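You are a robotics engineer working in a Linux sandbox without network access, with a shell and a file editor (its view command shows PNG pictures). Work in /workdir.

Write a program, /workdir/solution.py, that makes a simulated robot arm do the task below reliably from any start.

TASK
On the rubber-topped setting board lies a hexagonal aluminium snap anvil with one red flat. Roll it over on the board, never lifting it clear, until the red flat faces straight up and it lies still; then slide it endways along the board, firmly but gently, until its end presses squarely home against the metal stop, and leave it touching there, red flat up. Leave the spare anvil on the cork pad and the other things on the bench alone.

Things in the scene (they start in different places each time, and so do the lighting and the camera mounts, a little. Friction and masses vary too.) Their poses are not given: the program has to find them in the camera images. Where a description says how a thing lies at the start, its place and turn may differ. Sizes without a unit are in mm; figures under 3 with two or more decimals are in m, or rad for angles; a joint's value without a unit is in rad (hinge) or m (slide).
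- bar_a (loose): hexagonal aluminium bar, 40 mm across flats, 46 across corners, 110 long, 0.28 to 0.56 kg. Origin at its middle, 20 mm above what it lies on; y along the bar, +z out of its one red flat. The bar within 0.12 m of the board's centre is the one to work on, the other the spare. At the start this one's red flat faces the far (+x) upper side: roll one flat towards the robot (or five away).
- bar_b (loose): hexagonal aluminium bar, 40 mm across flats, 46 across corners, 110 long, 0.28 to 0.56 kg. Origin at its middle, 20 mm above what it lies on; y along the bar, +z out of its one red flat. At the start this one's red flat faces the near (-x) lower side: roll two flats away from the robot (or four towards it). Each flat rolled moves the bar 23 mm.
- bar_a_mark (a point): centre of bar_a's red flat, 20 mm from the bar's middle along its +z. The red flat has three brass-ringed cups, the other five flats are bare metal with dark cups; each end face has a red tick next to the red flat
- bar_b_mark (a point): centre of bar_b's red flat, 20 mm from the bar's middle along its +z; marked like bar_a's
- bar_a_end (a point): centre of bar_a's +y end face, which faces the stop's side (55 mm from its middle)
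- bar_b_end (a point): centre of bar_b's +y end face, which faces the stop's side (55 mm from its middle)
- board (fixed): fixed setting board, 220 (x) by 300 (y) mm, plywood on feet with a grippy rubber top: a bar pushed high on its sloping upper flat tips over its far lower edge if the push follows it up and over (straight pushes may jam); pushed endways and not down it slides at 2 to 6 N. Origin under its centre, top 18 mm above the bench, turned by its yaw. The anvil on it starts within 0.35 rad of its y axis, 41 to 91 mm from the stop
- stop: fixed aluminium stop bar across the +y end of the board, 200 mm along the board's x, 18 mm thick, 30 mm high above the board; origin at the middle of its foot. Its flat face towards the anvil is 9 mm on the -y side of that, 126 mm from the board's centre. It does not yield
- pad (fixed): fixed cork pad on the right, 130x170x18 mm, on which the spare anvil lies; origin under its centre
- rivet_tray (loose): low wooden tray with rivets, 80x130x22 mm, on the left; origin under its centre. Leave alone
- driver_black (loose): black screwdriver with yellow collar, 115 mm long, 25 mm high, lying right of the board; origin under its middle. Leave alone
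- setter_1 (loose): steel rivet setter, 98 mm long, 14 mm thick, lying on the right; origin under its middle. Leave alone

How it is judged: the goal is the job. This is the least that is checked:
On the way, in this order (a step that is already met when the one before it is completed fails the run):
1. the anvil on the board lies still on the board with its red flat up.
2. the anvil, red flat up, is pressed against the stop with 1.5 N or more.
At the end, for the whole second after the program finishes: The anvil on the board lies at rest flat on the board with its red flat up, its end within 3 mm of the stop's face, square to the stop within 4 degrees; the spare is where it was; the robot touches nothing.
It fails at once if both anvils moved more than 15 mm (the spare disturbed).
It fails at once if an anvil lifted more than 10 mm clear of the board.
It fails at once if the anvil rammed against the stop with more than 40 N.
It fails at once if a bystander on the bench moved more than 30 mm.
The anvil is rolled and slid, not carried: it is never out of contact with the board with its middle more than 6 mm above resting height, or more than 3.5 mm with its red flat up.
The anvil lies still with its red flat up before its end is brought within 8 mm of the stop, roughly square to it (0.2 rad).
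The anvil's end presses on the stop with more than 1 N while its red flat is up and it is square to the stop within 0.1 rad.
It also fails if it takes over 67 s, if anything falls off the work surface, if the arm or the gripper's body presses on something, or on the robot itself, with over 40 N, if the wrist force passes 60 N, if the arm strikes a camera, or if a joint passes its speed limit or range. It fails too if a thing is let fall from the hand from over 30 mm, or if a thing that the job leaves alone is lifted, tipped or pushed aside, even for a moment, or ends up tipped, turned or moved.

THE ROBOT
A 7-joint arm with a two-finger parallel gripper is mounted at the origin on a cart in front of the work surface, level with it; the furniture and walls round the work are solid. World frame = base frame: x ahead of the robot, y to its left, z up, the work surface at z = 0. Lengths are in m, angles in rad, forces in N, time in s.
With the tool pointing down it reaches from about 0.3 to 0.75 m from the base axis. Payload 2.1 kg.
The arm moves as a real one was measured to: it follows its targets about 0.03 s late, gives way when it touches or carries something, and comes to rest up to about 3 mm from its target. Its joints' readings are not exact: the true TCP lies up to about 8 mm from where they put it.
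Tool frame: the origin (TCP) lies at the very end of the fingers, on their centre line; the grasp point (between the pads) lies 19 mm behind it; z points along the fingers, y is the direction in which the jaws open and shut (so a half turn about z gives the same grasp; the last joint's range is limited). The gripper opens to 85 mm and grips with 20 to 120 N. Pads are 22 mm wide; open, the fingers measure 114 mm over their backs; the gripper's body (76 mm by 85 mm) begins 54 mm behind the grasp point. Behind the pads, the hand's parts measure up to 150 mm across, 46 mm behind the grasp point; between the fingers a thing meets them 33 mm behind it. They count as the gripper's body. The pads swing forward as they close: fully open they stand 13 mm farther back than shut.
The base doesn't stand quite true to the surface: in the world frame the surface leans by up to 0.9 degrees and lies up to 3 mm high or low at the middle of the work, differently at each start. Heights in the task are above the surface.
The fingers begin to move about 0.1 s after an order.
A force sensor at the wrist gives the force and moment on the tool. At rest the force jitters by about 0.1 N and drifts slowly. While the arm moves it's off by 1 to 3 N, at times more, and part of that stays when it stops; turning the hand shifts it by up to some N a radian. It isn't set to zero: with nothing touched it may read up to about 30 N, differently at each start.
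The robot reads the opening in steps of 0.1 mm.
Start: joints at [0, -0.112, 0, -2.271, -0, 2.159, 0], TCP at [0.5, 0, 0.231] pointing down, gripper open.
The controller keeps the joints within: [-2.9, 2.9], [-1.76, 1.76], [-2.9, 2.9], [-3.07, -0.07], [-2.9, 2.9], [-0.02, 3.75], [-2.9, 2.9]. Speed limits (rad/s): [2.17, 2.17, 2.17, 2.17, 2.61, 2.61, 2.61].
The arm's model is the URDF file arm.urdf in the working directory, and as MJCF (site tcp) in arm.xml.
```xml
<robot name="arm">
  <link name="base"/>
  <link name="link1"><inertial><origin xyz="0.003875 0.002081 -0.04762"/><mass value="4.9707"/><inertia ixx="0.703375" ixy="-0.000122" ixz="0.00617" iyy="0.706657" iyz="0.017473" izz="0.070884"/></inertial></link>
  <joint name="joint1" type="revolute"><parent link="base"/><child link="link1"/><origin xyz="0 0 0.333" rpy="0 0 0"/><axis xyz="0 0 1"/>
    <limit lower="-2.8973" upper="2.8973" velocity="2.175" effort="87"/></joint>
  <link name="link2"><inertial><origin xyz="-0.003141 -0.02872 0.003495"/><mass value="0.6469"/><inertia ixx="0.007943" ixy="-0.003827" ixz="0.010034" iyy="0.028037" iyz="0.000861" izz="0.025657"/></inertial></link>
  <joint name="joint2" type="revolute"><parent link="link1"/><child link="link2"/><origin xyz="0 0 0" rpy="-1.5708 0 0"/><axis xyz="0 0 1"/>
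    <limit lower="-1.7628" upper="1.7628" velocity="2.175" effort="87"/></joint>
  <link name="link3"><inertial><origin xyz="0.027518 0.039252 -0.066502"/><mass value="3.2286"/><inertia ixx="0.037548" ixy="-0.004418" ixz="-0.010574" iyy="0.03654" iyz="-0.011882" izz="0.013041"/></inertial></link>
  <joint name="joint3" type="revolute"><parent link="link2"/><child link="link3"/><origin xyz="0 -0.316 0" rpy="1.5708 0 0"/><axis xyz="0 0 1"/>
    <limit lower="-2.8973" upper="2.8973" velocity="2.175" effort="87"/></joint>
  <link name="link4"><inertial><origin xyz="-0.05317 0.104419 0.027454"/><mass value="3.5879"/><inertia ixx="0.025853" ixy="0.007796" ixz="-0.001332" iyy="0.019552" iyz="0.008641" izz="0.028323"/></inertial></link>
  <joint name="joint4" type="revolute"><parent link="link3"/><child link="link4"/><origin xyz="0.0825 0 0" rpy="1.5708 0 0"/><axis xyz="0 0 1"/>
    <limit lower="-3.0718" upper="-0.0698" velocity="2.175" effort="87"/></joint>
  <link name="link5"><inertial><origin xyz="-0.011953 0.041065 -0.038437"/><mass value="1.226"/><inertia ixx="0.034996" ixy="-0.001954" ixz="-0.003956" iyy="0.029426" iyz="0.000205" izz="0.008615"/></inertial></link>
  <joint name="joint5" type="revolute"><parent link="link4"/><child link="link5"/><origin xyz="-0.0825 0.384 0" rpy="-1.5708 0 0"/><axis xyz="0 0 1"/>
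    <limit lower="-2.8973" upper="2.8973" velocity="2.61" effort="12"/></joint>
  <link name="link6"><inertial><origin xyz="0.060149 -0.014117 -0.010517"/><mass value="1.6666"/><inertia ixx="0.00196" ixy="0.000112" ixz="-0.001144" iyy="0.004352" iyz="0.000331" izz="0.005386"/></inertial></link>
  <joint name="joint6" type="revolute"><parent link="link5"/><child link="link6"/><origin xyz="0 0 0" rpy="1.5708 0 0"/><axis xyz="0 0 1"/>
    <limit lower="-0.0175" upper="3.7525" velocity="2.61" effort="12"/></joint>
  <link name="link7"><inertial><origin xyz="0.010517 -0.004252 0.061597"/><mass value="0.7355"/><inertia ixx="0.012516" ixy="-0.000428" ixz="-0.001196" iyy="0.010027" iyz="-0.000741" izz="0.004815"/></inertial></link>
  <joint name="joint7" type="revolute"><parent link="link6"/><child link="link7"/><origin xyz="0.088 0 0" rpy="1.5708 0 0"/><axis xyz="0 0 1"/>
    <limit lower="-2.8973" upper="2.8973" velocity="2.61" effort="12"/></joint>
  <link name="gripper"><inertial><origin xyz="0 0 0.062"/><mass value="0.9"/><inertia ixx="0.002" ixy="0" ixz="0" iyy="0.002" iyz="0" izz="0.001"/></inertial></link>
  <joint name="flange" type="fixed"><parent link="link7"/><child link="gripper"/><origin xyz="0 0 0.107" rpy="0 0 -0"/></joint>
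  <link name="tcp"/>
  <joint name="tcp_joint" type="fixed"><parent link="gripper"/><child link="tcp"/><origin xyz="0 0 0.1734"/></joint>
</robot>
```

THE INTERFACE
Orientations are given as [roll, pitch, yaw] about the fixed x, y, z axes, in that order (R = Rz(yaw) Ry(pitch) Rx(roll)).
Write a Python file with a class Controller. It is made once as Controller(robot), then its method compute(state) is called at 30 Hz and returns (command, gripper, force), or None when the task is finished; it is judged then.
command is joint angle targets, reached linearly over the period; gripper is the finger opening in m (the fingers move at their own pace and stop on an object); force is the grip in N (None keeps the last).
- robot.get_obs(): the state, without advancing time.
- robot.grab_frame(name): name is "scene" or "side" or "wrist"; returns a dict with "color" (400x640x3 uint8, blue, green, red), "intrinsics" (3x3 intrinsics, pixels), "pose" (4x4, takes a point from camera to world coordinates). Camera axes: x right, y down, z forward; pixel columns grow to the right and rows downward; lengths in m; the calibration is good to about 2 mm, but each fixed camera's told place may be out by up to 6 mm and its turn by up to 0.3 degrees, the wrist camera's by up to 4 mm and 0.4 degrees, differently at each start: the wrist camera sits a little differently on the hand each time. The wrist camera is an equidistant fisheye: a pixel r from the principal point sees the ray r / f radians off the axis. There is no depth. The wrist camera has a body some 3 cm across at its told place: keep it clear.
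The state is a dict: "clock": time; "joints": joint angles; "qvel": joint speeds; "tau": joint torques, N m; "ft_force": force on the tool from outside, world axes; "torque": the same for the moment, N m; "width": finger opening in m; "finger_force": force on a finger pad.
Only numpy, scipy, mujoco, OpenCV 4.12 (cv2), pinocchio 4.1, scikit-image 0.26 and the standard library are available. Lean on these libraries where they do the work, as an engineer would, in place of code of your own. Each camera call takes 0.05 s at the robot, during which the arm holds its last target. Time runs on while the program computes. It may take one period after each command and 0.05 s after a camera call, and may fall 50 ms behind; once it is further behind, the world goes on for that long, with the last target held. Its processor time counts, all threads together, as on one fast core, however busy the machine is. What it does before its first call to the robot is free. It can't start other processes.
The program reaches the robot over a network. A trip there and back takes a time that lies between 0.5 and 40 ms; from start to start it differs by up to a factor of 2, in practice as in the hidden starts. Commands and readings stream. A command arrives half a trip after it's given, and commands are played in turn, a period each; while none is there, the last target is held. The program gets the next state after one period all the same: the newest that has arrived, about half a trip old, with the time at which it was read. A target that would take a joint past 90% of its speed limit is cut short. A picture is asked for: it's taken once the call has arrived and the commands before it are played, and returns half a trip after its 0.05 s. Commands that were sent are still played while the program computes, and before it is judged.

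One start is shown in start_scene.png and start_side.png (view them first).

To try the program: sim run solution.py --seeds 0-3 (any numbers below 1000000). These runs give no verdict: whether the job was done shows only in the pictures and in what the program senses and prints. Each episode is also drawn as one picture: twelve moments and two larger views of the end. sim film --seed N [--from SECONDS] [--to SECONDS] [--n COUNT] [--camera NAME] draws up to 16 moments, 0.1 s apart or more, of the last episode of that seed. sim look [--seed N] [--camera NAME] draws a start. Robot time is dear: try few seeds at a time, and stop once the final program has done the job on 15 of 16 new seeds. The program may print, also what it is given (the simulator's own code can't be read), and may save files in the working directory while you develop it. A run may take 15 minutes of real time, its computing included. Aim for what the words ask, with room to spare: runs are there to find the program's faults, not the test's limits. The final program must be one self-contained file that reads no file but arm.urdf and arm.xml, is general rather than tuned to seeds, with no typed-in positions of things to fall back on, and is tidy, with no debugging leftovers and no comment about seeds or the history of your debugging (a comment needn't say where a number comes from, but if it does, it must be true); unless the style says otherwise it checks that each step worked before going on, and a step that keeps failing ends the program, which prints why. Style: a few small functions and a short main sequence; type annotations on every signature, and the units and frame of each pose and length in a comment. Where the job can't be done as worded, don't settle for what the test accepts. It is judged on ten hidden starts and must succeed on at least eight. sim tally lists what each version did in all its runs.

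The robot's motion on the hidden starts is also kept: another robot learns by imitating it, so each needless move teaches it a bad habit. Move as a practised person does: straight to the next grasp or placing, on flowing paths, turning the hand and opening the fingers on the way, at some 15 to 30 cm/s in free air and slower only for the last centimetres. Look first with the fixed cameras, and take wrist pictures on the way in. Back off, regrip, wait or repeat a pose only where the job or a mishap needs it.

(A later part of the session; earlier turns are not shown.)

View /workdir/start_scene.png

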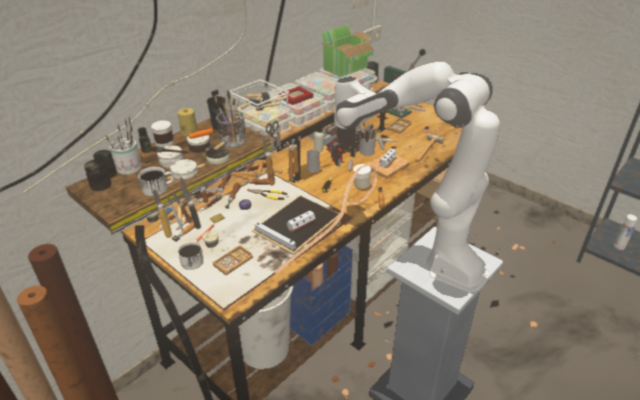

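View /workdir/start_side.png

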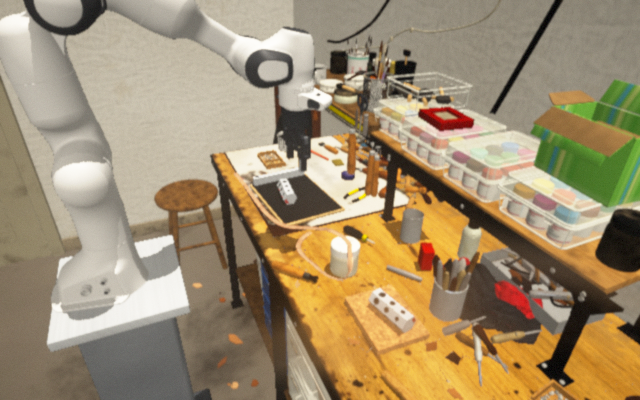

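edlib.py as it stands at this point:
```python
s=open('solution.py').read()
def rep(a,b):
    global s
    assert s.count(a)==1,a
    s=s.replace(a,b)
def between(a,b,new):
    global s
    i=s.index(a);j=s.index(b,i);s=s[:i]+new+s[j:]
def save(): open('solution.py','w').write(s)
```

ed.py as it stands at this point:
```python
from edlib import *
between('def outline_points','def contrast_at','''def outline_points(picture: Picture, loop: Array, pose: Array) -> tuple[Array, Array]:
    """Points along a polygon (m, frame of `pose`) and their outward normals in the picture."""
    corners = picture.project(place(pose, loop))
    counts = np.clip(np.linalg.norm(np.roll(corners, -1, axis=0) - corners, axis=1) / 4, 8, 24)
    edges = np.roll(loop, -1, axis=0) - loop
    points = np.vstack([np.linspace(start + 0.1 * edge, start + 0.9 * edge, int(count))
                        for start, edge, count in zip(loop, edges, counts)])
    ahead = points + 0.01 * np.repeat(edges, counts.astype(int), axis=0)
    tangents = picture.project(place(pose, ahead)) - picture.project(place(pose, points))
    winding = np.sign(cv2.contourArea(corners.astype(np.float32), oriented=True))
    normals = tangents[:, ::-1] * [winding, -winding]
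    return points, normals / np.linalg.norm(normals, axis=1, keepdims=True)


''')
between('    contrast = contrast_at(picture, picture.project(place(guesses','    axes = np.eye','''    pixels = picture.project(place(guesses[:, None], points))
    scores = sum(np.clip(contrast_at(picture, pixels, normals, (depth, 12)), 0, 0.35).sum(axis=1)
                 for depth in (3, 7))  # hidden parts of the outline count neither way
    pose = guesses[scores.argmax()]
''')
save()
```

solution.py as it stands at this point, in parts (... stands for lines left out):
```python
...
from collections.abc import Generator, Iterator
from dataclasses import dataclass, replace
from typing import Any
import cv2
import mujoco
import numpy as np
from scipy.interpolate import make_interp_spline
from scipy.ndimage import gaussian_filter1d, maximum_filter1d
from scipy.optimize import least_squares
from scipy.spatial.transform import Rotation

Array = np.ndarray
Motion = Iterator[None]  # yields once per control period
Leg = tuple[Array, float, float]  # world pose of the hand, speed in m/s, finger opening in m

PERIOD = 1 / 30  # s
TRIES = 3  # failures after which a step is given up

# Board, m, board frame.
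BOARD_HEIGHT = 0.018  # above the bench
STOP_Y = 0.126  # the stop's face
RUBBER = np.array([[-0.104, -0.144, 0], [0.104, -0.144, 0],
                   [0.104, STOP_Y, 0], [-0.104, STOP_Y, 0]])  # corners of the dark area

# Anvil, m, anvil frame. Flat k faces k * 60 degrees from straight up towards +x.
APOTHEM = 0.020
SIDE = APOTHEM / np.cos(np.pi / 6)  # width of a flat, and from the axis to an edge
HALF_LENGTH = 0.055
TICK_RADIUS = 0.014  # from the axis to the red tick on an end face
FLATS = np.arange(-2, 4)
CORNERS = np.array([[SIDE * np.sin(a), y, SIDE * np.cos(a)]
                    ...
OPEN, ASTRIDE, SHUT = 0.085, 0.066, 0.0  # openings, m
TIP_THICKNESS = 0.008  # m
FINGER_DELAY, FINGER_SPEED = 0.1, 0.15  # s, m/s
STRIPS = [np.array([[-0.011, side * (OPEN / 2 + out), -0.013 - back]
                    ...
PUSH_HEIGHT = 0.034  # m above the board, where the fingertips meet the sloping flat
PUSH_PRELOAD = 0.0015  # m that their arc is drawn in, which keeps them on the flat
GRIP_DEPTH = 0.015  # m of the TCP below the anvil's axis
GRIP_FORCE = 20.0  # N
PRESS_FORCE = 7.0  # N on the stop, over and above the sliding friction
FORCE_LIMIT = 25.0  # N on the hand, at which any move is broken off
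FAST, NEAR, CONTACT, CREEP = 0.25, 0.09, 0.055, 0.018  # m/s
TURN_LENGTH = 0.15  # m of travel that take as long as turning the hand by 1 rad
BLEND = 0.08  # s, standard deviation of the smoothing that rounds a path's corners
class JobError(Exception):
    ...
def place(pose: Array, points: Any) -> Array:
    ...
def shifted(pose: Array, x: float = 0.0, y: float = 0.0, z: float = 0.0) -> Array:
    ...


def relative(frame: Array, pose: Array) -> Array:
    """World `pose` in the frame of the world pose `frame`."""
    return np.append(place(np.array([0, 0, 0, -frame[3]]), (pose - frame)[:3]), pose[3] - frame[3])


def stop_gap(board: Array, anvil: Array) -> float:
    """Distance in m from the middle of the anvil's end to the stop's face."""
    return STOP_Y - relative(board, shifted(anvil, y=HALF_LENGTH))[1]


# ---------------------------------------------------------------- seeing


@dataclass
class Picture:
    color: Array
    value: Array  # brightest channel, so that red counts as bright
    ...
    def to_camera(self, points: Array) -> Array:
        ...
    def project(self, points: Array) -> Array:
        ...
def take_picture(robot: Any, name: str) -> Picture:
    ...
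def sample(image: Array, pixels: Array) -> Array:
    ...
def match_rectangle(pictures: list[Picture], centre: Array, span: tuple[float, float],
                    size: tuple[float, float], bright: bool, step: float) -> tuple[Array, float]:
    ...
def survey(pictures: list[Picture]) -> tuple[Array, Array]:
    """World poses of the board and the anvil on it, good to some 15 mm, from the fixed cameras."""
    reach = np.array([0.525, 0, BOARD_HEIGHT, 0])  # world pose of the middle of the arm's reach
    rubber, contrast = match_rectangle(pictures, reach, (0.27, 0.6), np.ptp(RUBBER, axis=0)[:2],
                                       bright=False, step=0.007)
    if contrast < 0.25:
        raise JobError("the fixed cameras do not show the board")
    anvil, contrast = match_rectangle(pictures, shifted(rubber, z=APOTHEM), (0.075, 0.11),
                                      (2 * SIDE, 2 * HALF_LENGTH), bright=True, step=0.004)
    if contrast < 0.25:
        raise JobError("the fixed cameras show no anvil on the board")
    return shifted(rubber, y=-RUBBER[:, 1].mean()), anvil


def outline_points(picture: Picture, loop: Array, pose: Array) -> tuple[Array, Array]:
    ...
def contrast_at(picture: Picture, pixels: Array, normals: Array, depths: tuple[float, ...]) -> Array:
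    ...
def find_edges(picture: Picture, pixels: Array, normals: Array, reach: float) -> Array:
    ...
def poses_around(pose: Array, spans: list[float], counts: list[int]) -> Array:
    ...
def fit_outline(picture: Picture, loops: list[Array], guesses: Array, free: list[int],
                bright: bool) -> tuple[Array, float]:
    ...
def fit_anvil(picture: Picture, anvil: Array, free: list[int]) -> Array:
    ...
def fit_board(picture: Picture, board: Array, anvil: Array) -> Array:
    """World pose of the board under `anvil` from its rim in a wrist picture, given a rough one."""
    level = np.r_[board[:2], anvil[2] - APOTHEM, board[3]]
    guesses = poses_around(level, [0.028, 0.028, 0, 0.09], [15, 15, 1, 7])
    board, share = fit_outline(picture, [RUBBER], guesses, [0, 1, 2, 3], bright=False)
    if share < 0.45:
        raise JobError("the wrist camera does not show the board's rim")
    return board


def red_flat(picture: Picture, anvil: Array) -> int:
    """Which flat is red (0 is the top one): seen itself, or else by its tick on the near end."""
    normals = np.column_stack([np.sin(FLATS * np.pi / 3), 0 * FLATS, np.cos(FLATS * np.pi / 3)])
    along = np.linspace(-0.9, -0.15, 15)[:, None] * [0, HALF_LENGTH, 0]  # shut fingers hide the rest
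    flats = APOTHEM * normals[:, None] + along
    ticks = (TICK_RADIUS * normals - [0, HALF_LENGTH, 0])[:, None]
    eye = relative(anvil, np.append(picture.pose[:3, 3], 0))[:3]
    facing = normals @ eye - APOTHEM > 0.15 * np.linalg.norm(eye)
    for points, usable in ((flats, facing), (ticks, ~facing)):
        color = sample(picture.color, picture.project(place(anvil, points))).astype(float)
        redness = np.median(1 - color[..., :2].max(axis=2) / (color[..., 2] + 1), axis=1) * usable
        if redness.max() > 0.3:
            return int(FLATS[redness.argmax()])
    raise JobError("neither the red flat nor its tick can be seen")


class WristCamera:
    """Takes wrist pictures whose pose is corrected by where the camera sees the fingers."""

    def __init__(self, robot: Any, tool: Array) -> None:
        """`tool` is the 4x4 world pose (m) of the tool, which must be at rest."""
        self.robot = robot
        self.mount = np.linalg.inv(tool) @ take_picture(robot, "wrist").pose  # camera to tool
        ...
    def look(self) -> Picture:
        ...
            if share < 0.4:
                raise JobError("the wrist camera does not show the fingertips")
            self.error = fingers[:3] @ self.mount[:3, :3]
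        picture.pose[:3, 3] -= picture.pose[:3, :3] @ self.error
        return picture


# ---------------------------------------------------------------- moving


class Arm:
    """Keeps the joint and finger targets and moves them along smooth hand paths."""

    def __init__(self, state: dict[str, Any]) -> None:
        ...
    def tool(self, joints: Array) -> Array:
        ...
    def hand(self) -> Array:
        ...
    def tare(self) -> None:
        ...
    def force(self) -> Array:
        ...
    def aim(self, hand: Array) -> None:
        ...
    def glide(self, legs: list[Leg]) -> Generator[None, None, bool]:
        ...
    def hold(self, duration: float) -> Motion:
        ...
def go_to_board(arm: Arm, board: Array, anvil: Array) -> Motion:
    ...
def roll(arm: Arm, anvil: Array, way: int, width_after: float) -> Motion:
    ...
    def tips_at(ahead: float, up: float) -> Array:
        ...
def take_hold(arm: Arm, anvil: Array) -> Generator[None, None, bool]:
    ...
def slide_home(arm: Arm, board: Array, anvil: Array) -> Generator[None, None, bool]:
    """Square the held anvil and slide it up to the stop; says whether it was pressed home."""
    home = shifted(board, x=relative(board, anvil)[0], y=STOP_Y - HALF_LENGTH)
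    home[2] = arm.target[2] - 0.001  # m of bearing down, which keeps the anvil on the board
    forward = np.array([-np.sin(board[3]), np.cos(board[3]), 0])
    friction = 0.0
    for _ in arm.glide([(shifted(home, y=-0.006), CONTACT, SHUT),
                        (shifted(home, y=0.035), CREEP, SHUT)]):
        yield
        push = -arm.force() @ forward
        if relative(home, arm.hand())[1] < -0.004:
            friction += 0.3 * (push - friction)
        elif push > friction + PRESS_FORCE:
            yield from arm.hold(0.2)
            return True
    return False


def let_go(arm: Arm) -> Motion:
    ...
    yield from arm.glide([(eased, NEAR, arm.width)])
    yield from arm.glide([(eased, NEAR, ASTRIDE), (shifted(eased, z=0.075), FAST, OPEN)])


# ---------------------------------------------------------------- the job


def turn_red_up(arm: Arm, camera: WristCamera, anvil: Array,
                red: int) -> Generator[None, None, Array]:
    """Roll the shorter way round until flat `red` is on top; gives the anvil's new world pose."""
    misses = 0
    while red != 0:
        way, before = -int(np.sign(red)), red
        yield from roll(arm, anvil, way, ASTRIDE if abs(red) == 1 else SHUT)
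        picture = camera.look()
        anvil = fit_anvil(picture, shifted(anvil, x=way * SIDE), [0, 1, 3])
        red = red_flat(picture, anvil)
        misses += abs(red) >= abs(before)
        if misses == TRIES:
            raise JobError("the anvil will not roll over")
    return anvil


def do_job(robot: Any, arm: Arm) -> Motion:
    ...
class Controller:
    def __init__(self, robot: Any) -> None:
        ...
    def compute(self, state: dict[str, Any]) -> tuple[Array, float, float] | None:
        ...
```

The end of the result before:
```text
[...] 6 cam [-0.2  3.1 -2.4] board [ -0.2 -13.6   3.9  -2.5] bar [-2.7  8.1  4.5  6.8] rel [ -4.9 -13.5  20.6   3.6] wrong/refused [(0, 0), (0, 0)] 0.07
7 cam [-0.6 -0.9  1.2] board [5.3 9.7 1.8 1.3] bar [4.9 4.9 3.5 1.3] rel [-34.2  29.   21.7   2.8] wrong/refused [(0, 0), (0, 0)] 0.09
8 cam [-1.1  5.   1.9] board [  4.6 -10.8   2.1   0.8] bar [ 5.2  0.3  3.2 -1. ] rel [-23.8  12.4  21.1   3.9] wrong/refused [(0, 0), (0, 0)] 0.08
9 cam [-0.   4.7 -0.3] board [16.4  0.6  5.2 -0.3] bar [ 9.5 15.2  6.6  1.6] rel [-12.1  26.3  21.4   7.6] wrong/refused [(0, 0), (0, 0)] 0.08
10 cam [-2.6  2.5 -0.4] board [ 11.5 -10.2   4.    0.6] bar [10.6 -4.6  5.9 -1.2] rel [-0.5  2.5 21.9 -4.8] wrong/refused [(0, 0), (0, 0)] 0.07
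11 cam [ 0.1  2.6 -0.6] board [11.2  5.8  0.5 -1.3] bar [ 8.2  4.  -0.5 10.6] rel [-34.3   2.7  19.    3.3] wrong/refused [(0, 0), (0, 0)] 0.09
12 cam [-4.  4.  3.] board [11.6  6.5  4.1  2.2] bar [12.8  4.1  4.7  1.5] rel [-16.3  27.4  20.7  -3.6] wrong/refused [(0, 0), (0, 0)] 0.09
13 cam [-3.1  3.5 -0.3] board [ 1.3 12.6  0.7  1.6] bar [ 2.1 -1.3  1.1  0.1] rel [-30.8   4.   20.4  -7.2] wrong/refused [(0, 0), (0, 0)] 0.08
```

```bash
cd /workdir; cp solution.py v3.py; cat > ed.py <<'E'
from edlib import *
s2=None
rep('''    if contrast < 0.25:
        raise JobError("the fixed cameras do not''','''    if contrast < 0.15:
        raise JobError("the fixed cameras do not''')
rep('''    if contrast < 0.25:
        raise JobError("the fixed cameras show no''','''    if contrast < 0.15:
        raise JobError("the fixed cameras show no''')
rep('redness.max() > 0.3','redness.max() > 0.22')
between('class WristCamera','# ---------------------------------------------------------------- moving','''def mount_error(picture: Picture, mount: Array) -> Array:
    """How far the wrist camera's told place is out (m, camera frame), by where it sees the fingers.

    `mount` is its told 4x4 pose in the tool frame. The fingers must be open, over the dark rubber.
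    """
    guesses = poses_around(np.zeros(4), [0.006, 0.006, 0.006, 0], [7, 7, 5, 1])
    fingers, share = fit_outline(replace(picture, pose=mount), STRIPS, guesses, POSITION, bright=True)
    if share < 0.45:
        raise JobError("the wrist camera does not show the fingertips")
    return fingers[:3] @ mount[:3, :3]


class Scene:
    """What the cameras have shown: the world poses of board and anvil, and which flat is red."""

    def __init__(self, robot: Any, tool: Array) -> None:
        """Start from the fixed cameras. `tool` is the resting tool's 4x4 world pose, m."""
        self.robot = robot
        self.board, self.anvil = survey([take_picture(robot, name) for name in ("scene", "side")])
        self.red: int | None = None
        self.mount = np.linalg.inv(tool) @ take_picture(robot, "wrist").pose
        self.mount_error: Array | None = None

    def update(self) -> None:
        """Read a wrist picture. The first one also fixes the mount, the height and the board."""
        picture = take_picture(self.robot, "wrist")
        first = self.mount_error is None
        error = mount_error(picture, self.mount) if first else self.mount_error
        picture.pose[:3, 3] -= picture.pose[:3, :3] @ error
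        self.anvil = fit_anvil(picture, self.anvil, WHOLE_POSE if first else IN_PLANE)
        if first:
            self.board = fit_board(picture, self.board, self.anvil)
        self.red, self.mount_error = red_flat(picture, self.anvil), error


''')
rep('guesses, [0, 1, 2, 3], bright=False','guesses, WHOLE_POSE, bright=False')
rep('TRIES = 3  # failures after which a step is given up\n','TRIES = 3  # failures after which a step is given up\nPOSITION, IN_PLANE, WHOLE_POSE = [0, 1, 2], [0, 1, 3], [0, 1, 2, 3]  # entries of a pose to fit\n')
between('def turn_red_up','class Controller','''def look(arm: Arm, scene: Scene) -> Motion:
    """Update the scene from here or, if the picture is unclear, from elsewhere over the anvil."""
    for back, up in ((0.015, 0.06), (0.04, 0.085)):  # m, hand from the anvil's middle
        try:
            scene.update()
            return
        except JobError as error:
            print(f"Looking again: {error}.")
        yield from arm.glide([(shifted(scene.anvil, y=-back, z=up), NEAR, OPEN)])
    scene.update()


def turn_red_up(arm: Arm, scene: Scene) -> Motion:
    """Roll the anvil the shorter way round, checking each flat, until the red one is on top."""
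    misses = 0
    while scene.red != 0:
        way, to_go = -int(np.sign(scene.red)), abs(scene.red)
        yield from roll(arm, scene.anvil, way, ASTRIDE if to_go == 1 else SHUT)
        scene.anvil = shifted(scene.anvil, x=way * SIDE)
        yield from look(arm, scene)
        if abs(scene.red) >= to_go:
            print("The anvil did not roll as meant.")
            misses += 1
            if misses == TRIES:
                raise JobError("the anvil will not roll red flat up")


def lies_home(scene: Scene) -> bool:
    """Whether the anvil is seen red flat up and square against the stop; prints what is seen."""
    end = relative(scene.board, shifted(scene.anvil, y=HALF_LENGTH))  # pose, board frame
    gap, skew = STOP_Y - end[1], np.degrees(end[3])  # m, degrees
    print(f"Red flat up: {scene.red == 0}; gap {1000 * gap:.1f} mm; {skew:.1f} degrees off square.")
    return scene.red == 0 and gap < 0.003 and abs(skew) < 2.5


def do_job(robot: Any, arm: Arm) -> Motion:
    scene = Scene(robot, arm.tool(arm.state["joints"]))
    yield from go_to_board(arm, scene.board, scene.anvil)
    yield from look(arm, scene)
    for _ in range(TRIES):
        yield from turn_red_up(arm, scene)
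        held = yield from take_hold(arm, scene.anvil)
        pressed = held and (yield from slide_home(arm, scene.board, scene.anvil))
        yield from let_go(arm)
        scene.anvil[IN_PLANE] = arm.target[IN_PLANE]  # it was left right under the hand
        yield from look(arm, scene)
        if lies_home(scene) and pressed:
            return
        print(f"Not home yet (held: {held}, stop felt: {pressed}).")
    raise JobError("the anvil will not sit home against the stop")


''')
between('def stop_gap','# ---------------------------------------------------------------- seeing','')
rep('''            yield from arm.hold(0.2)
''','''            yield from arm.hold(0.2)
            print(f"Pressed home with {push - friction:.1f} N over {friction:.1f} N of friction.")
''')
save()
E
python ed.py; awk 'length>100{print FILENAME":"FNR": "length}' solution.py; cat solution.py
```

```text
solution.py:175: 101
solution.py:176: 102
solution.py:258: 101
solution.py:277: 102
solution.py:427: 101
"""Roll the anvil red flat up on its board, then slide it home against the stop.

The shut fingertips tip the anvil over a flat at a time. The fingers then take it by its
side edges, without lifting it, square it up and slide it until they feel the stop.

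Units are m, rad, N and s. A pose is [x, y, z, yaw] in the world frame, z up:
  board  origin in the middle of its top, y towards the stop
  anvil  origin in its middle, y along it towards the stop
  hand   origin at the TCP, fingers down, jaws moving along x, camera on the -y side
"""
from collections.abc import Generator, Iterator
from dataclasses import dataclass, replace
from typing import Any

import cv2
import mujoco
import numpy as np
from scipy.interpolate import make_interp_spline
from scipy.ndimage import gaussian_filter1d, maximum_filter1d
from scipy.optimize import least_squares
from scipy.spatial.transform import Rotation

Array = np.ndarray
Motion = Iterator[None]  # yields once per control period
Leg = tuple[Array, float, float]  # world pose of the hand, speed in m/s, finger opening in m

PERIOD = 1 / 30  # s
TRIES = 3  # failures after which a step is given up
POSITION, IN_PLANE, WHOLE_POSE = [0, 1, 2], [0, 1, 3], [0, 1, 2, 3]  # entries of a pose to fit

# Board, m, board frame.
BOARD_HEIGHT = 0.018  # above the bench
STOP_Y = 0.126  # the stop's face
RUBBER = np.array([[-0.104, -0.144, 0], [0.104, -0.144, 0],
                   [0.104, STOP_Y, 0], [-0.104, STOP_Y, 0]])  # corners of the dark area

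# Anvil, m, anvil frame. Flat k faces k * 60 degrees from straight up towards +x.
APOTHEM = 0.020
SIDE = APOTHEM / np.cos(np.pi / 6)  # width of a flat, and from the axis to an edge
HALF_LENGTH = 0.055
TICK_RADIUS = 0.014  # from the axis to the red tick on an end face
FLATS = np.arange(-2, 4)
CORNERS = np.array([[SIDE * np.sin(a), y, SIDE * np.cos(a)]
                    for y in (-HALF_LENGTH, HALF_LENGTH) for a in (FLATS + 0.5) * np.pi / 3])

# Fingers.
OPEN, ASTRIDE, SHUT = 0.085, 0.066, 0.0  # openings, m
TIP_THICKNESS = 0.008  # m
FINGER_DELAY, FINGER_SPEED = 0.1, 0.15  # s, m/s
STRIPS = [np.array([[-0.011, side * (OPEN / 2 + out), -0.013 - back]
                    for out, back in ((0.003, 0), (0.008, 0), (0.008, 0.036), (0.003, 0.036))])
          for side in (-1, 1)]  # m, tool frame: the open fingers' grey sides that face the camera

# Handling.
PUSH_HEIGHT = 0.034  # m above the board, where the fingertips meet the sloping flat
PUSH_PRELOAD = 0.0015  # m that their arc is drawn in, which keeps them on the flat
GRIP_DEPTH = 0.015  # m of the TCP below the anvil's axis
GRIP_FORCE = 20.0  # N
PRESS_FORCE = 7.0  # N on the stop, over and above the sliding friction
FORCE_LIMIT = 25.0  # N on the hand, at which any move is broken off
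FAST, NEAR, CONTACT, CREEP = 0.25, 0.09, 0.055, 0.018  # m/s
TURN_LENGTH = 0.15  # m of travel that take as long as turning the hand by 1 rad
BLEND = 0.08  # s, standard deviation of the smoothing that rounds a path's corners


class JobError(Exception):
    """The job cannot go on; the message says why."""


def place(pose: Array, points: Any) -> Array:
    """Points (..., 3) in the frame of `pose` (..., 4), in the frame that `pose` is given in."""
    x, y, z = np.moveaxis(points, -1, 0)
    c, s = np.cos(pose[..., 3]), np.sin(pose[..., 3])
    return np.stack(np.broadcast_arrays(c * x - s * y, s * x + c * y, z), axis=-1) + pose[..., :3]


def shifted(pose: Array, x: float = 0.0, y: float = 0.0, z: float = 0.0) -> Array:
    """`pose` moved along its own axes, in m."""
    return np.append(place(pose, [x, y, z]), pose[3])


def relative(frame: Array, pose: Array) -> Array:
    """World `pose` in the frame of the world pose `frame`."""
    return np.append(place(np.array([0, 0, 0, -frame[3]]), (pose - frame)[:3]), pose[3] - frame[3])


# ---------------------------------------------------------------- seeing


@dataclass
class Picture:
    color: Array
    value: Array  # brightest channel, so that red counts as bright
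    intrinsics: Array
    pose: Array  # 4x4, camera to world, m
    fisheye: bool

    def to_camera(self, points: Array) -> Array:
        """World points (..., 3) in the camera frame, m."""
        return (points - self.pose[:3, 3]) @ self.pose[:3, :3]

    def project(self, points: Array) -> Array:
        """Pixels (..., 2) of world points (..., 3)."""
        p = self.to_camera(points)
        radius = np.hypot(p[..., :1], p[..., 1:2]) + 1e-12
        scale = np.arctan2(radius, p[..., 2:]) / radius if self.fisheye else 1 / p[..., 2:]
        return p[..., :2] * scale * np.diag(self.intrinsics)[:2] + self.intrinsics[:2, 2]


def take_picture(robot: Any, name: str) -> Picture:
    frame = robot.grab_frame(name)
    value = cv2.cvtColor(frame["color"], cv2.COLOR_BGR2HSV)[..., 2].astype(np.float32)
    return Picture(frame["color"], value, np.array(frame["intrinsics"]), np.array(frame["pose"]),
                   name == "wrist")


def sample(image: Array, pixels: Array) -> Array:
    """Image values at pixels (rows, columns, 2)."""
    return cv2.remap(image, pixels.astype(np.float32), None, cv2.INTER_LINEAR,
                     borderMode=cv2.BORDER_REPLICATE)


def match_rectangle(pictures: list[Picture], centre: Array, span: tuple[float, float],
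                    size: tuple[float, float], bright: bool, step: float) -> tuple[Array, float]:
    """World pose and contrast of the best bright or dark level rectangle of `size` (m).

    It is sought within `span` (m) either way of the world pose `centre`, every `step` m.
    """
    x, y = np.mgrid[-span[0]:span[0]:step, -span[1]:span[1]:step]
    points = place(centre, np.dstack([x, y, np.zeros_like(x)]))
    views = [sample(p.value, p.project(points)) for p in pictures]
    plan = np.log((np.min if bright else np.mean)(views, axis=0) + 20)
    rim = 0.012  # m of surroundings that the rectangle is compared with
    half = int((np.hypot(*size) / 2 + rim) / step) + 1
    x, y = np.mgrid[-half:half + 1, -half:half + 1] * step
    matches = []
    for turn in np.linspace(-0.5, 0.5, 21):
        c, s = np.cos(turn), np.sin(turn)
        out = np.maximum(abs(c * x + s * y) - size[0] / 2, abs(c * y - s * x) - size[1] / 2)
        inner, outer = (out < 0) & (out > -3 * rim), (out >= 0) & (out < rim)
        kernel = (inner / inner.sum() - outer / outer.sum()) * (1 if bright else -1)
        _, score, _, (column, row) = cv2.minMaxLoc(cv2.filter2D(plan, -1, kernel))
        matches.append((np.append(points[row, column], centre[3] + turn), score))
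    return max(matches, key=lambda match: match[1])


def survey(pictures: list[Picture]) -> tuple[Array, Array]:
    """World poses of the board and the anvil on it, good to some 15 mm, from the fixed cameras."""
    reach = np.array([0.525, 0, BOARD_HEIGHT, 0])  # world pose of the middle of the arm's reach
    rubber, contrast = match_rectangle(pictures, reach, (0.27, 0.6), np.ptp(RUBBER, axis=0)[:2],
                                       bright=False, step=0.007)
    if contrast < 0.15:
        raise JobError("the fixed cameras do not show the board")
    anvil, contrast = match_rectangle(pictures, shifted(rubber, z=APOTHEM), (0.075, 0.11),
                                      (2 * SIDE, 2 * HALF_LENGTH), bright=True, step=0.004)
    if contrast < 0.15:
        raise JobError("the fixed cameras show no anvil on the board")
    return shifted(rubber, y=-RUBBER[:, 1].mean()), anvil


def outline_points(picture: Picture, loop: Array, pose: Array) -> tuple[Array, Array]:
    """Points along a polygon (m, frame of `pose`) and their outward normals in the picture."""
    corners = picture.project(place(pose, loop))
    counts = np.clip(np.linalg.norm(np.roll(corners, -1, axis=0) - corners, axis=1) / 4, 8, 24)
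    edges = np.roll(loop, -1, axis=0) - loop
    points = np.vstack([np.linspace(start + 0.1 * edge, start + 0.9 * edge, int(count))
                        for start, edge, count in zip(loop, edges, counts)])
    ahead = points + 0.01 * np.repeat(edges, counts.astype(int), axis=0)
    tangents = picture.project(place(pose, ahead)) - picture.project(place(pose, points))
    winding = np.sign(cv2.contourArea(corners.astype(np.float32), oriented=True))
    normals = tangents[:, ::-1] * [winding, -winding]
    return points, normals / np.linalg.norm(normals, axis=1, keepdims=True)


def contrast_at(picture: Picture, pixels: Array, normals: Array, depths: tuple[float, ...]) -> Array:
    """Log ratio of the brightness just behind `pixels` to the most found at `depths` pixels ahead."""
    behind = sample(picture.value, pixels - depths[0] * normals)
    ahead = np.max([sample(picture.value, pixels + depth * normals) for depth in depths], axis=0)
    return np.log((behind + 15) / (ahead + 15))


def find_edges(picture: Picture, pixels: Array, normals: Array, reach: float) -> Array:
    """Distance in pixels along each normal to the last bright-to-dark edge in reach, or NaN.

    Taking the last one passes over creases and cups that lie inside a silhouette.
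    """
    normals = normals[:, None]
    steps = np.arange(reach, -reach - 0.1, -0.25)
    contrast = contrast_at(picture, pixels[:, None] + steps[:, None] * normals, normals, (1,))
    edges = (contrast > 0.2) & (contrast == maximum_filter1d(contrast, 13, axis=1))
    around = steps[edges.argmax(axis=1), None] + np.linspace(-1.5, 1.5, 13)
    line = pixels[:, None] + around[..., None] * normals
    slope = sample(picture.value, line - normals / 2) - sample(picture.value, line + normals / 2)
    distance = np.average(around, axis=1, weights=np.maximum(slope, 1e-3) ** 2)
    return np.where(edges.any(axis=1), distance, np.nan)


def poses_around(pose: Array, spans: list[float], counts: list[int]) -> Array:
    """A grid of poses that reaches `spans` (m, m, m, rad) either way of `pose`."""
    axes = [np.linspace(-span, span, count) for span, count in zip(spans, counts)]
    return pose + np.array(np.meshgrid(*axes)).reshape(4, -1).T


def fit_outline(picture: Picture, loops: list[Array], guesses: Array, free: list[int],
                bright: bool) -> tuple[Array, float]:
    """The pose that lays polygons (m, its frame) on the picture's edges, and the share that fits.

    The best of the `guesses` (n, 4) is taken and its `free` entries are refined.
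    """
    outlines = [outline_points(picture, loop, guesses.mean(axis=0)) for loop in loops]
    points, normals = map(np.vstack, zip(*outlines))
    normals *= 1 if bright else -1
    pixels = picture.project(place(guesses[:, None], points))
    scores = sum(np.clip(contrast_at(picture, pixels, normals, (depth, 12)), 0, 0.35).sum(axis=1)
                 for depth in (3, 7))  # hidden parts of the outline count neither way
    pose = guesses[scores.argmax()]
    axes = np.eye(4)[free]
    for reach in (10, 5, 2.5):  # pixels
        pixels = picture.project(place(pose, points))
        misfit = find_edges(picture, pixels, normals, reach)
        seen = np.isfinite(misfit)
        if seen.mean() < 0.2:
            return pose, 0.0
        nudged = picture.project(place(pose + 1e-5 * axes[:, None], points))
        jacobian = np.einsum("anp,np->na", nudged - pixels, normals)[seen] / 1e-5
        fit = least_squares(lambda x: jacobian @ x - misfit[seen], np.zeros(len(free)),
                            lambda x: jacobian, loss="cauchy", f_scale=reach / 5, x_scale="jac")
        pose = pose + fit.x @ axes
    return pose, np.sum(abs(fit.fun) < 1) / len(points)


def fit_anvil(picture: Picture, anvil: Array, free: list[int]) -> Array:
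    """World pose of the anvil from its silhouette in a wrist picture, given a rough one."""
    guesses = poses_around(anvil, [0.027, 0.024, 0, 0.24], [13, 9, 1, 7])
    for _ in range(2):  # the second round has the silhouette as seen from the fitted pose
        rays = picture.to_camera(place(anvil, CORNERS))
        hull = cv2.convexHull((rays[:, :2] / rays[:, 2:]).astype(np.float32), returnPoints=False)
        anvil, share = fit_outline(picture, [CORNERS[hull.ravel()]], guesses, free, bright=True)
        guesses = anvil[None]
    if share < 0.45:
        raise JobError("the wrist camera does not show the anvil")
    return anvil


def fit_board(picture: Picture, board: Array, anvil: Array) -> Array:
    """World pose of the board under `anvil` from its rim in a wrist picture, given a rough one."""
    level = np.r_[board[:2], anvil[2] - APOTHEM, board[3]]
    guesses = poses_around(level, [0.028, 0.028, 0, 0.09], [15, 15, 1, 7])
    board, share = fit_outline(picture, [RUBBER], guesses, WHOLE_POSE, bright=False)
    if share < 0.45:
        raise JobError("the wrist camera does not show the board's rim")
    return board


def red_flat(picture: Picture, anvil: Array) -> int:
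    """Which flat is red (0 is the top one): seen itself, or else by its tick on the near end."""
    normals = np.column_stack([np.sin(FLATS * np.pi / 3), 0 * FLATS, np.cos(FLATS * np.pi / 3)])
    along = np.linspace(-0.9, -0.15, 15)[:, None] * [0, HALF_LENGTH, 0]  # shut fingers hide the rest
    flats = APOTHEM * normals[:, None] + along
    ticks = (TICK_RADIUS * normals - [0, HALF_LENGTH, 0])[:, None]
    eye = relative(anvil, np.append(picture.pose[:3, 3], 0))[:3]
    facing = normals @ eye - APOTHEM > 0.15 * np.linalg.norm(eye)
    for points, usable in ((flats, facing), (ticks, ~facing)):
        color = sample(picture.color, picture.project(place(anvil, points))).astype(float)
        redness = np.median(1 - color[..., :2].max(axis=2) / (color[..., 2] + 1), axis=1) * usable
        if redness.max() > 0.22:
            return int(FLATS[redness.argmax()])
    raise JobError("neither the red flat nor its tick can be seen")


def mount_error(picture: Picture, mount: Array) -> Array:
    """How far the wrist camera's told place is out (m, camera frame), by where it sees the fingers.

    `mount` is its told 4x4 pose in the tool frame. The fingers must be open, over the dark rubber.
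    """
    guesses = poses_around(np.zeros(4), [0.006, 0.006, 0.006, 0], [7, 7, 5, 1])
    fingers, share = fit_outline(replace(picture, pose=mount), STRIPS, guesses, POSITION, bright=True)
    if share < 0.45:
        raise JobError("the wrist camera does not show the fingertips")
    return fingers[:3] @ mount[:3, :3]


class Scene:
    """What the cameras have shown: the world poses of board and anvil, and which flat is red."""

    def __init__(self, robot: Any, tool: Array) -> None:
        """Start from the fixed cameras. `tool` is the resting tool's 4x4 world pose, m."""
        self.robot = robot
        self.board, self.anvil = survey([take_picture(robot, name) for name in ("scene", "side")])
        self.red: int | None = None
        self.mount = np.linalg.inv(tool) @ take_picture(robot, "wrist").pose
        self.mount_error: Array | None = None

    def update(self) -> None:
        """Read a wrist picture. The first one also fixes the mount, the height and the board."""
        picture = take_picture(self.robot, "wrist")
        first = self.mount_error is None
        error = mount_error(picture, self.mount) if first else self.mount_error
        picture.pose[:3, 3] -= picture.pose[:3, :3] @ error
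        self.anvil = fit_anvil(picture, self.anvil, WHOLE_POSE if first else IN_PLANE)
        if first:
            self.board = fit_board(picture, self.board, self.anvil)
        self.red, self.mount_error = red_flat(picture, self.anvil), error


# ---------------------------------------------------------------- moving


class Arm:
    """Keeps the joint and finger targets and moves them along smooth hand paths."""

    def __init__(self, state: dict[str, Any]) -> None:
        self.model = mujoco.MjModel.from_xml_path("arm.xml")
        self.data = mujoco.MjData(self.model)
        self.state = state
        self.joints = np.array(state["joints"])  # target, rad
        self.target = self.hand()  # world pose
        self.width = OPEN  # target, m
        self.tare()

    def tool(self, joints: Array) -> Array:
        """4x4 world pose of the tool frame, m."""
        self.data.qpos[:] = joints
        mujoco.mj_kinematics(self.model, self.data)
        site, pose = self.data.site("tcp"), np.eye(4)
        pose[:3, :3], pose[:3, 3] = site.xmat.reshape(3, 3), site.xpos
        return pose

    def hand(self) -> Array:
        """World pose of the hand by the joints' readings."""
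        tool = self.tool(self.state["joints"])
        return np.append(tool[:3, 3], np.arctan2(tool[1, 1], tool[0, 1]))

    def tare(self) -> None:
        self.force_zero = np.array(self.state["ft_force"])

    def force(self) -> Array:
        """Force on the hand since the last tare, N, world axes."""
        return self.state["ft_force"] - self.force_zero

    def aim(self, hand: Array) -> None:
        """Set the joint targets for a world pose of the hand near the last one."""
        goal = Rotation.from_euler("xyz", [np.pi, 0, hand[3] + np.pi / 2]).as_matrix()
        jacobian = np.zeros((6, 7))
        for _ in range(2):
            tool = self.tool(self.joints)
            mujoco.mj_comPos(self.model, self.data)
            mujoco.mj_jacSite(self.model, self.data, jacobian[:3], jacobian[3:],
                              self.model.site("tcp").id)
            turn = Rotation.from_matrix(goal @ tool[:3, :3].T).as_rotvec()
            error = np.append(hand[:3] - tool[:3, 3], turn)
            self.joints = self.joints + np.linalg.lstsq(jacobian, error, rcond=None)[0]
        self.target = hand

    def glide(self, legs: list[Leg]) -> Generator[None, None, bool]:
        """Flow through the legs; says False if the force limit broke the move off.

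        The fingers get their order as a leg begins, and it lasts as long as they need.
        """
        poses, speeds, widths = map(np.array, zip(*legs))
        poses = np.vstack([self.target, poses])
        steps = np.diff(poses, axis=0)
        travel = np.maximum(np.linalg.norm(steps[:, :3], axis=1), TURN_LENGTH * abs(steps[:, 3]))
        strokes = abs(np.diff(widths, prepend=self.state["width"]))
        ordered = np.diff(widths, prepend=self.width) != 0
        finger_times = ordered * (FINGER_DELAY + strokes / FINGER_SPEED)
        ends = np.cumsum(np.maximum(travel / speeds + 1e-6, finger_times))
        times = np.arange(-2 * BLEND, ends[-1] + 2 * BLEND + PERIOD, PERIOD).clip(0, ends[-1])
        path = gaussian_filter1d(make_interp_spline(np.append(0, ends), poses, k=1)(times),
                                 BLEND / PERIOD, axis=0, mode="nearest", truncate=2)
        limit = max(FORCE_LIMIT, np.linalg.norm(self.force()) + 5)
        for pose, width in zip(path, widths[np.searchsorted(ends, times)]):
            if np.linalg.norm(self.force()) > limit:
                print("Move broken off: the hand met too much force.")
                return False
            self.aim(pose)
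            self.width = float(width)
            yield
        return True

    def hold(self, duration: float) -> Motion:
        for _ in range(round(duration / PERIOD)):
            yield


def go_to_board(arm: Arm, board: Array, anvil: Array) -> Motion:
    """Come in to where the wrist camera sees the rim, the anvil and the anvil's near end."""
    view = shifted(board, y=relative(board, anvil)[1] - 0.026, z=0.09)
    view[3] = anvil[3]
    yield from arm.glide([(view, FAST, OPEN)])


def roll(arm: Arm, anvil: Array, way: int, width_after: float) -> Motion:
    """Tip the anvil over by one flat, along its +x (way = 1) or -x (way = -1).

    The fingertips meet the trailing upper flat and follow it round the leading bottom edge.
    """

    def tips_at(ahead: float, up: float) -> Array:
        """World pose of the hand with the fingertips' front so far (m) from that bottom edge."""
        return shifted(anvil, x=way * (SIDE / 2 + ahead - TIP_THICKNESS), z=up - APOTHEM)

    touch = -SIDE - (2 * APOTHEM - PUSH_HEIGHT) * np.tan(np.pi / 6)
    radius = np.hypot(touch, PUSH_HEIGHT) - PUSH_PRELOAD
    angles = np.linspace(-np.arccos(PUSH_HEIGHT / radius),
                         np.arctan2(touch, PUSH_HEIGHT) + np.radians(56), 10)
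    arc = [tips_at(radius * np.sin(angle), radius * np.cos(angle)) for angle in angles]
    arm.tare()
    finished = yield from arm.glide([(tips_at(touch - 0.007, 2 * APOTHEM + 0.010), FAST, SHUT),
                                     (tips_at(touch - 0.007, PUSH_HEIGHT), CONTACT, SHUT),
                                     *((pose, CONTACT, SHUT) for pose in arc),
                                     (shifted(arc[-1], z=0.006), CONTACT, SHUT),
                                     (shifted(arc[-1], z=0.014), NEAR, width_after)])
    if not finished:
        yield from arm.glide([(shifted(arm.hand(), z=0.02), NEAR, SHUT)])


def take_hold(arm: Arm, anvil: Array) -> Generator[None, None, bool]:
    """Straddle the anvil and close on its side edges; says whether it is held."""
    arm.tare()
    if not (yield from arm.glide([(shifted(anvil, z=APOTHEM + 0.005), FAST, ASTRIDE),
                                  (shifted(anvil, z=-GRIP_DEPTH), NEAR, ASTRIDE)])):
        return False
    arm.width = SHUT
    for _ in arm.hold(1.5):
        yield
        if abs(arm.state["width"] - 2 * SIDE) < 0.003 and arm.state["finger_force"] > GRIP_FORCE / 2:
            return True
    return False


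def slide_home(arm: Arm, board: Array, anvil: Array) -> Generator[None, None, bool]:
    """Square the held anvil and slide it up to the stop; says whether it was pressed home."""
    home = shifted(board, x=relative(board, anvil)[0], y=STOP_Y - HALF_LENGTH)
    home[2] = arm.target[2] - 0.001  # m of bearing down, which keeps the anvil on the board
    forward = np.array([-np.sin(board[3]), np.cos(board[3]), 0])
    friction = 0.0
    for _ in arm.glide([(shifted(home, y=-0.006), CONTACT, SHUT),
                        (shifted(home, y=0.035), CREEP, SHUT)]):
        yield
        push = -arm.force() @ forward
        if relative(home, arm.hand())[1] < -0.004:
            friction += 0.3 * (push - friction)
        elif push > friction + PRESS_FORCE:
            yield from arm.hold(0.2)
            print(f"Pressed home with {push - friction:.1f} N over {friction:.1f} N of friction.")
            return True
    return False


def let_go(arm: Arm) -> Motion:
    """Ease off most of the push, so that the hand does not spring forward; open and rise clear."""
    eased = 0.8 * arm.hand() + 0.2 * arm.target
    yield from arm.glide([(eased, NEAR, arm.width)])
    yield from arm.glide([(eased, NEAR, ASTRIDE), (shifted(eased, z=0.075), FAST, OPEN)])


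# ---------------------------------------------------------------- the job


def look(arm: Arm, scene: Scene) -> Motion:
    """Update the scene from here or, if the picture is unclear, from elsewhere over the anvil."""
    for back, up in ((0.015, 0.06), (0.04, 0.085)):  # m, hand from the anvil's middle
        try:
            scene.update()
            return
        except JobError as error:
            print(f"Looking again: {error}.")
        yield from arm.glide([(shifted(scene.anvil, y=-back, z=up), NEAR, OPEN)])
    scene.update()


def turn_red_up(arm: Arm, scene: Scene) -> Motion:
    """Roll the anvil the shorter way round, checking each flat, until the red one is on top."""
    misses = 0
    while scene.red != 0:
        way, to_go = -int(np.sign(scene.red)), abs(scene.red)
        yield from roll(arm, scene.anvil, way, ASTRIDE if to_go == 1 else SHUT)
        scene.anvil = shifted(scene.anvil, x=way * SIDE)
        yield from look(arm, scene)
        if abs(scene.red) >= to_go:
            print("The anvil did not roll as meant.")
            misses += 1
            if misses == TRIES:
                raise JobError("the anvil will not roll red flat up")


def lies_home(scene: Scene) -> bool:
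    """Whether the anvil is seen red flat up and square against the stop; prints what is seen."""
    end = relative(scene.board, shifted(scene.anvil, y=HALF_LENGTH))  # pose, board frame
    gap, skew = STOP_Y - end[1], np.degrees(end[3])  # m, degrees
    print(f"Red flat up: {scene.red == 0}; gap {1000 * gap:.1f} mm; {skew:.1f} degrees off square.")
    return scene.red == 0 and gap < 0.003 and abs(skew) < 2.5


def do_job(robot: Any, arm: Arm) -> Motion:
    scene = Scene(robot, arm.tool(arm.state["joints"]))
    yield from go_to_board(arm, scene.board, scene.anvil)
    yield from look(arm, scene)
    for _ in range(TRIES):
        yield from turn_red_up(arm, scene)
        held = yield from take_hold(arm, scene.anvil)
        pressed = held and (yield from slide_home(arm, scene.board, scene.anvil))
        yield from let_go(arm)
        scene.anvil[IN_PLANE] = arm.target[IN_PLANE]  # it was left right under the hand
        yield from look(arm, scene)
        if lies_home(scene) and pressed:
            return
        print(f"Not home yet (held: {held}, stop felt: {pressed}).")
    raise JobError("the anvil will not sit home against the stop")


class Controller:
    def __init__(self, robot: Any) -> None:
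        cv2.setNumThreads(1)
        self.arm = Arm(robot.get_obs())
        self.job = do_job(robot, self.arm)

    def compute(self, state: dict[str, Any]) -> tuple[Array, float, float] | None:
        self.arm.state = state
        try:
            next(self.job)
        except StopIteration:
            return None
        except JobError as error:
            print(f"Giving up: {error}.")
            return None
        return self.arm.joints, self.arm.width, GRIP_FORCE
```

```bash
cd /workdir; cat > ed.py <<'E'
from edlib import *
rep('''        raise JobError("the wrist camera does not show the board's rim")
''','''        raise JobError("the wrist camera does not show the board's rim")
    if abs(board[2] - level[2]) > 0.004:
        raise JobError("the heights seen for the board and the anvil disagree")
''')
rep('''def contrast_at(picture: Picture, pixels: Array, normals: Array, depths: tuple[float, ...]) -> Array:
    """Log ratio of the brightness just behind `pixels` to the most found at `depths` pixels ahead."""''','''def contrast_at(picture: Picture, pixels: Array, normals: Array, depths: list[float]) -> Array:
    """Log ratio of the brightness just behind `pixels` to the highest at `depths` pixels ahead."""''')
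rep('normals, (1,))','normals, [1])');rep('normals, (depth, 12))','normals, [depth, 12])')
rep('  # shut fingers hide the rest','  # the near half')
rep('''    fingers, share = fit_outline(replace(picture, pose=mount), STRIPS, guesses, POSITION, bright=True)
''','''    in_tool_frame = replace(picture, pose=mount)
    fingers, share = fit_outline(in_tool_frame, STRIPS, guesses, POSITION, bright=True)
''')
rep('''        if abs(arm.state["width"] - 2 * SIDE) < 0.003 and arm.state["finger_force"] > GRIP_FORCE / 2:
''','''        gripping = arm.state["finger_force"] > GRIP_FORCE / 2
        if gripping and abs(arm.state["width"] - 2 * SIDE) < 0.003:
''')
rep('''    touch = -SIDE - (2''','''    # The point touched on the flat: m ahead of the bottom edge, then its circle round that edge.
    touch = -SIDE - (2''')
rep('''    view = shifted(board, y=relative(board, anvil)[1] - 0.026, z=0.09)
''','''    view = shifted(board, y=relative(board, anvil)[1] - 0.026, z=0.09)  # world pose of the hand
''')
rep('''    home = shifted(board, x=''','''    # World pose of the hand when the anvil is home.
    home = shifted(board, x=''')
rep('''    friction = 0.0
''','''    friction = 0.0  # N, running mean of the push while the stop is still some way off
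''')
rep('''    eased = 0.8 * arm.hand() + 0.2 * arm.target
''','''    eased = 0.8 * arm.hand() + 0.2 * arm.target  # world pose of the hand
''')
rep('''anvil[2] - APOTHEM, board[3]]
''','''anvil[2] - APOTHEM, board[3]]  # world pose
''')
rep('''        poses = np.vstack([self.target, poses])
''','''        poses = np.vstack([self.target, poses])  # world poses of the hand
''')
rep('''travel / speeds + 1e-6, finger_times))
''','''travel / speeds + 1e-6, finger_times))  # s
''')
rep('''    normals = np.column_stack(''','''    # Directions and points (m) are in the anvil's frame.
    normals = np.column_stack(''')
rep('''"wrist").pose
''','''"wrist").pose  # camera to tool, m
''')
rep('''        self.mount_error: Array | None = None
''','''        self.mount_error: Array | None = None  # m, camera frame
''')
save()
E
python ed.py; awk 'length>100{print FILENAME":"FNR": "length}' solution.py
for s in $(seq 11 34); do sim look --seed $s --camera wrist; done | awk '{print $2}' > looks.txt
python - <<'E'
import cv2,numpy as np
ims=[]
for i,f in enumerate(open('/workdir/looks.txt').read().split()):
    im=cv2.imread(f)[120:350,340:].copy();cv2.putText(im,str(11+i),(5,25),0,.9,(0,255,0),2);ims.append(im)
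cv2.imwrite('/workdir/pics/z.png',np.vstack([np.hstack(ims[i:i+6]) for i in range(0,24,6)]))
E
```

View /workdir/pics/z.png

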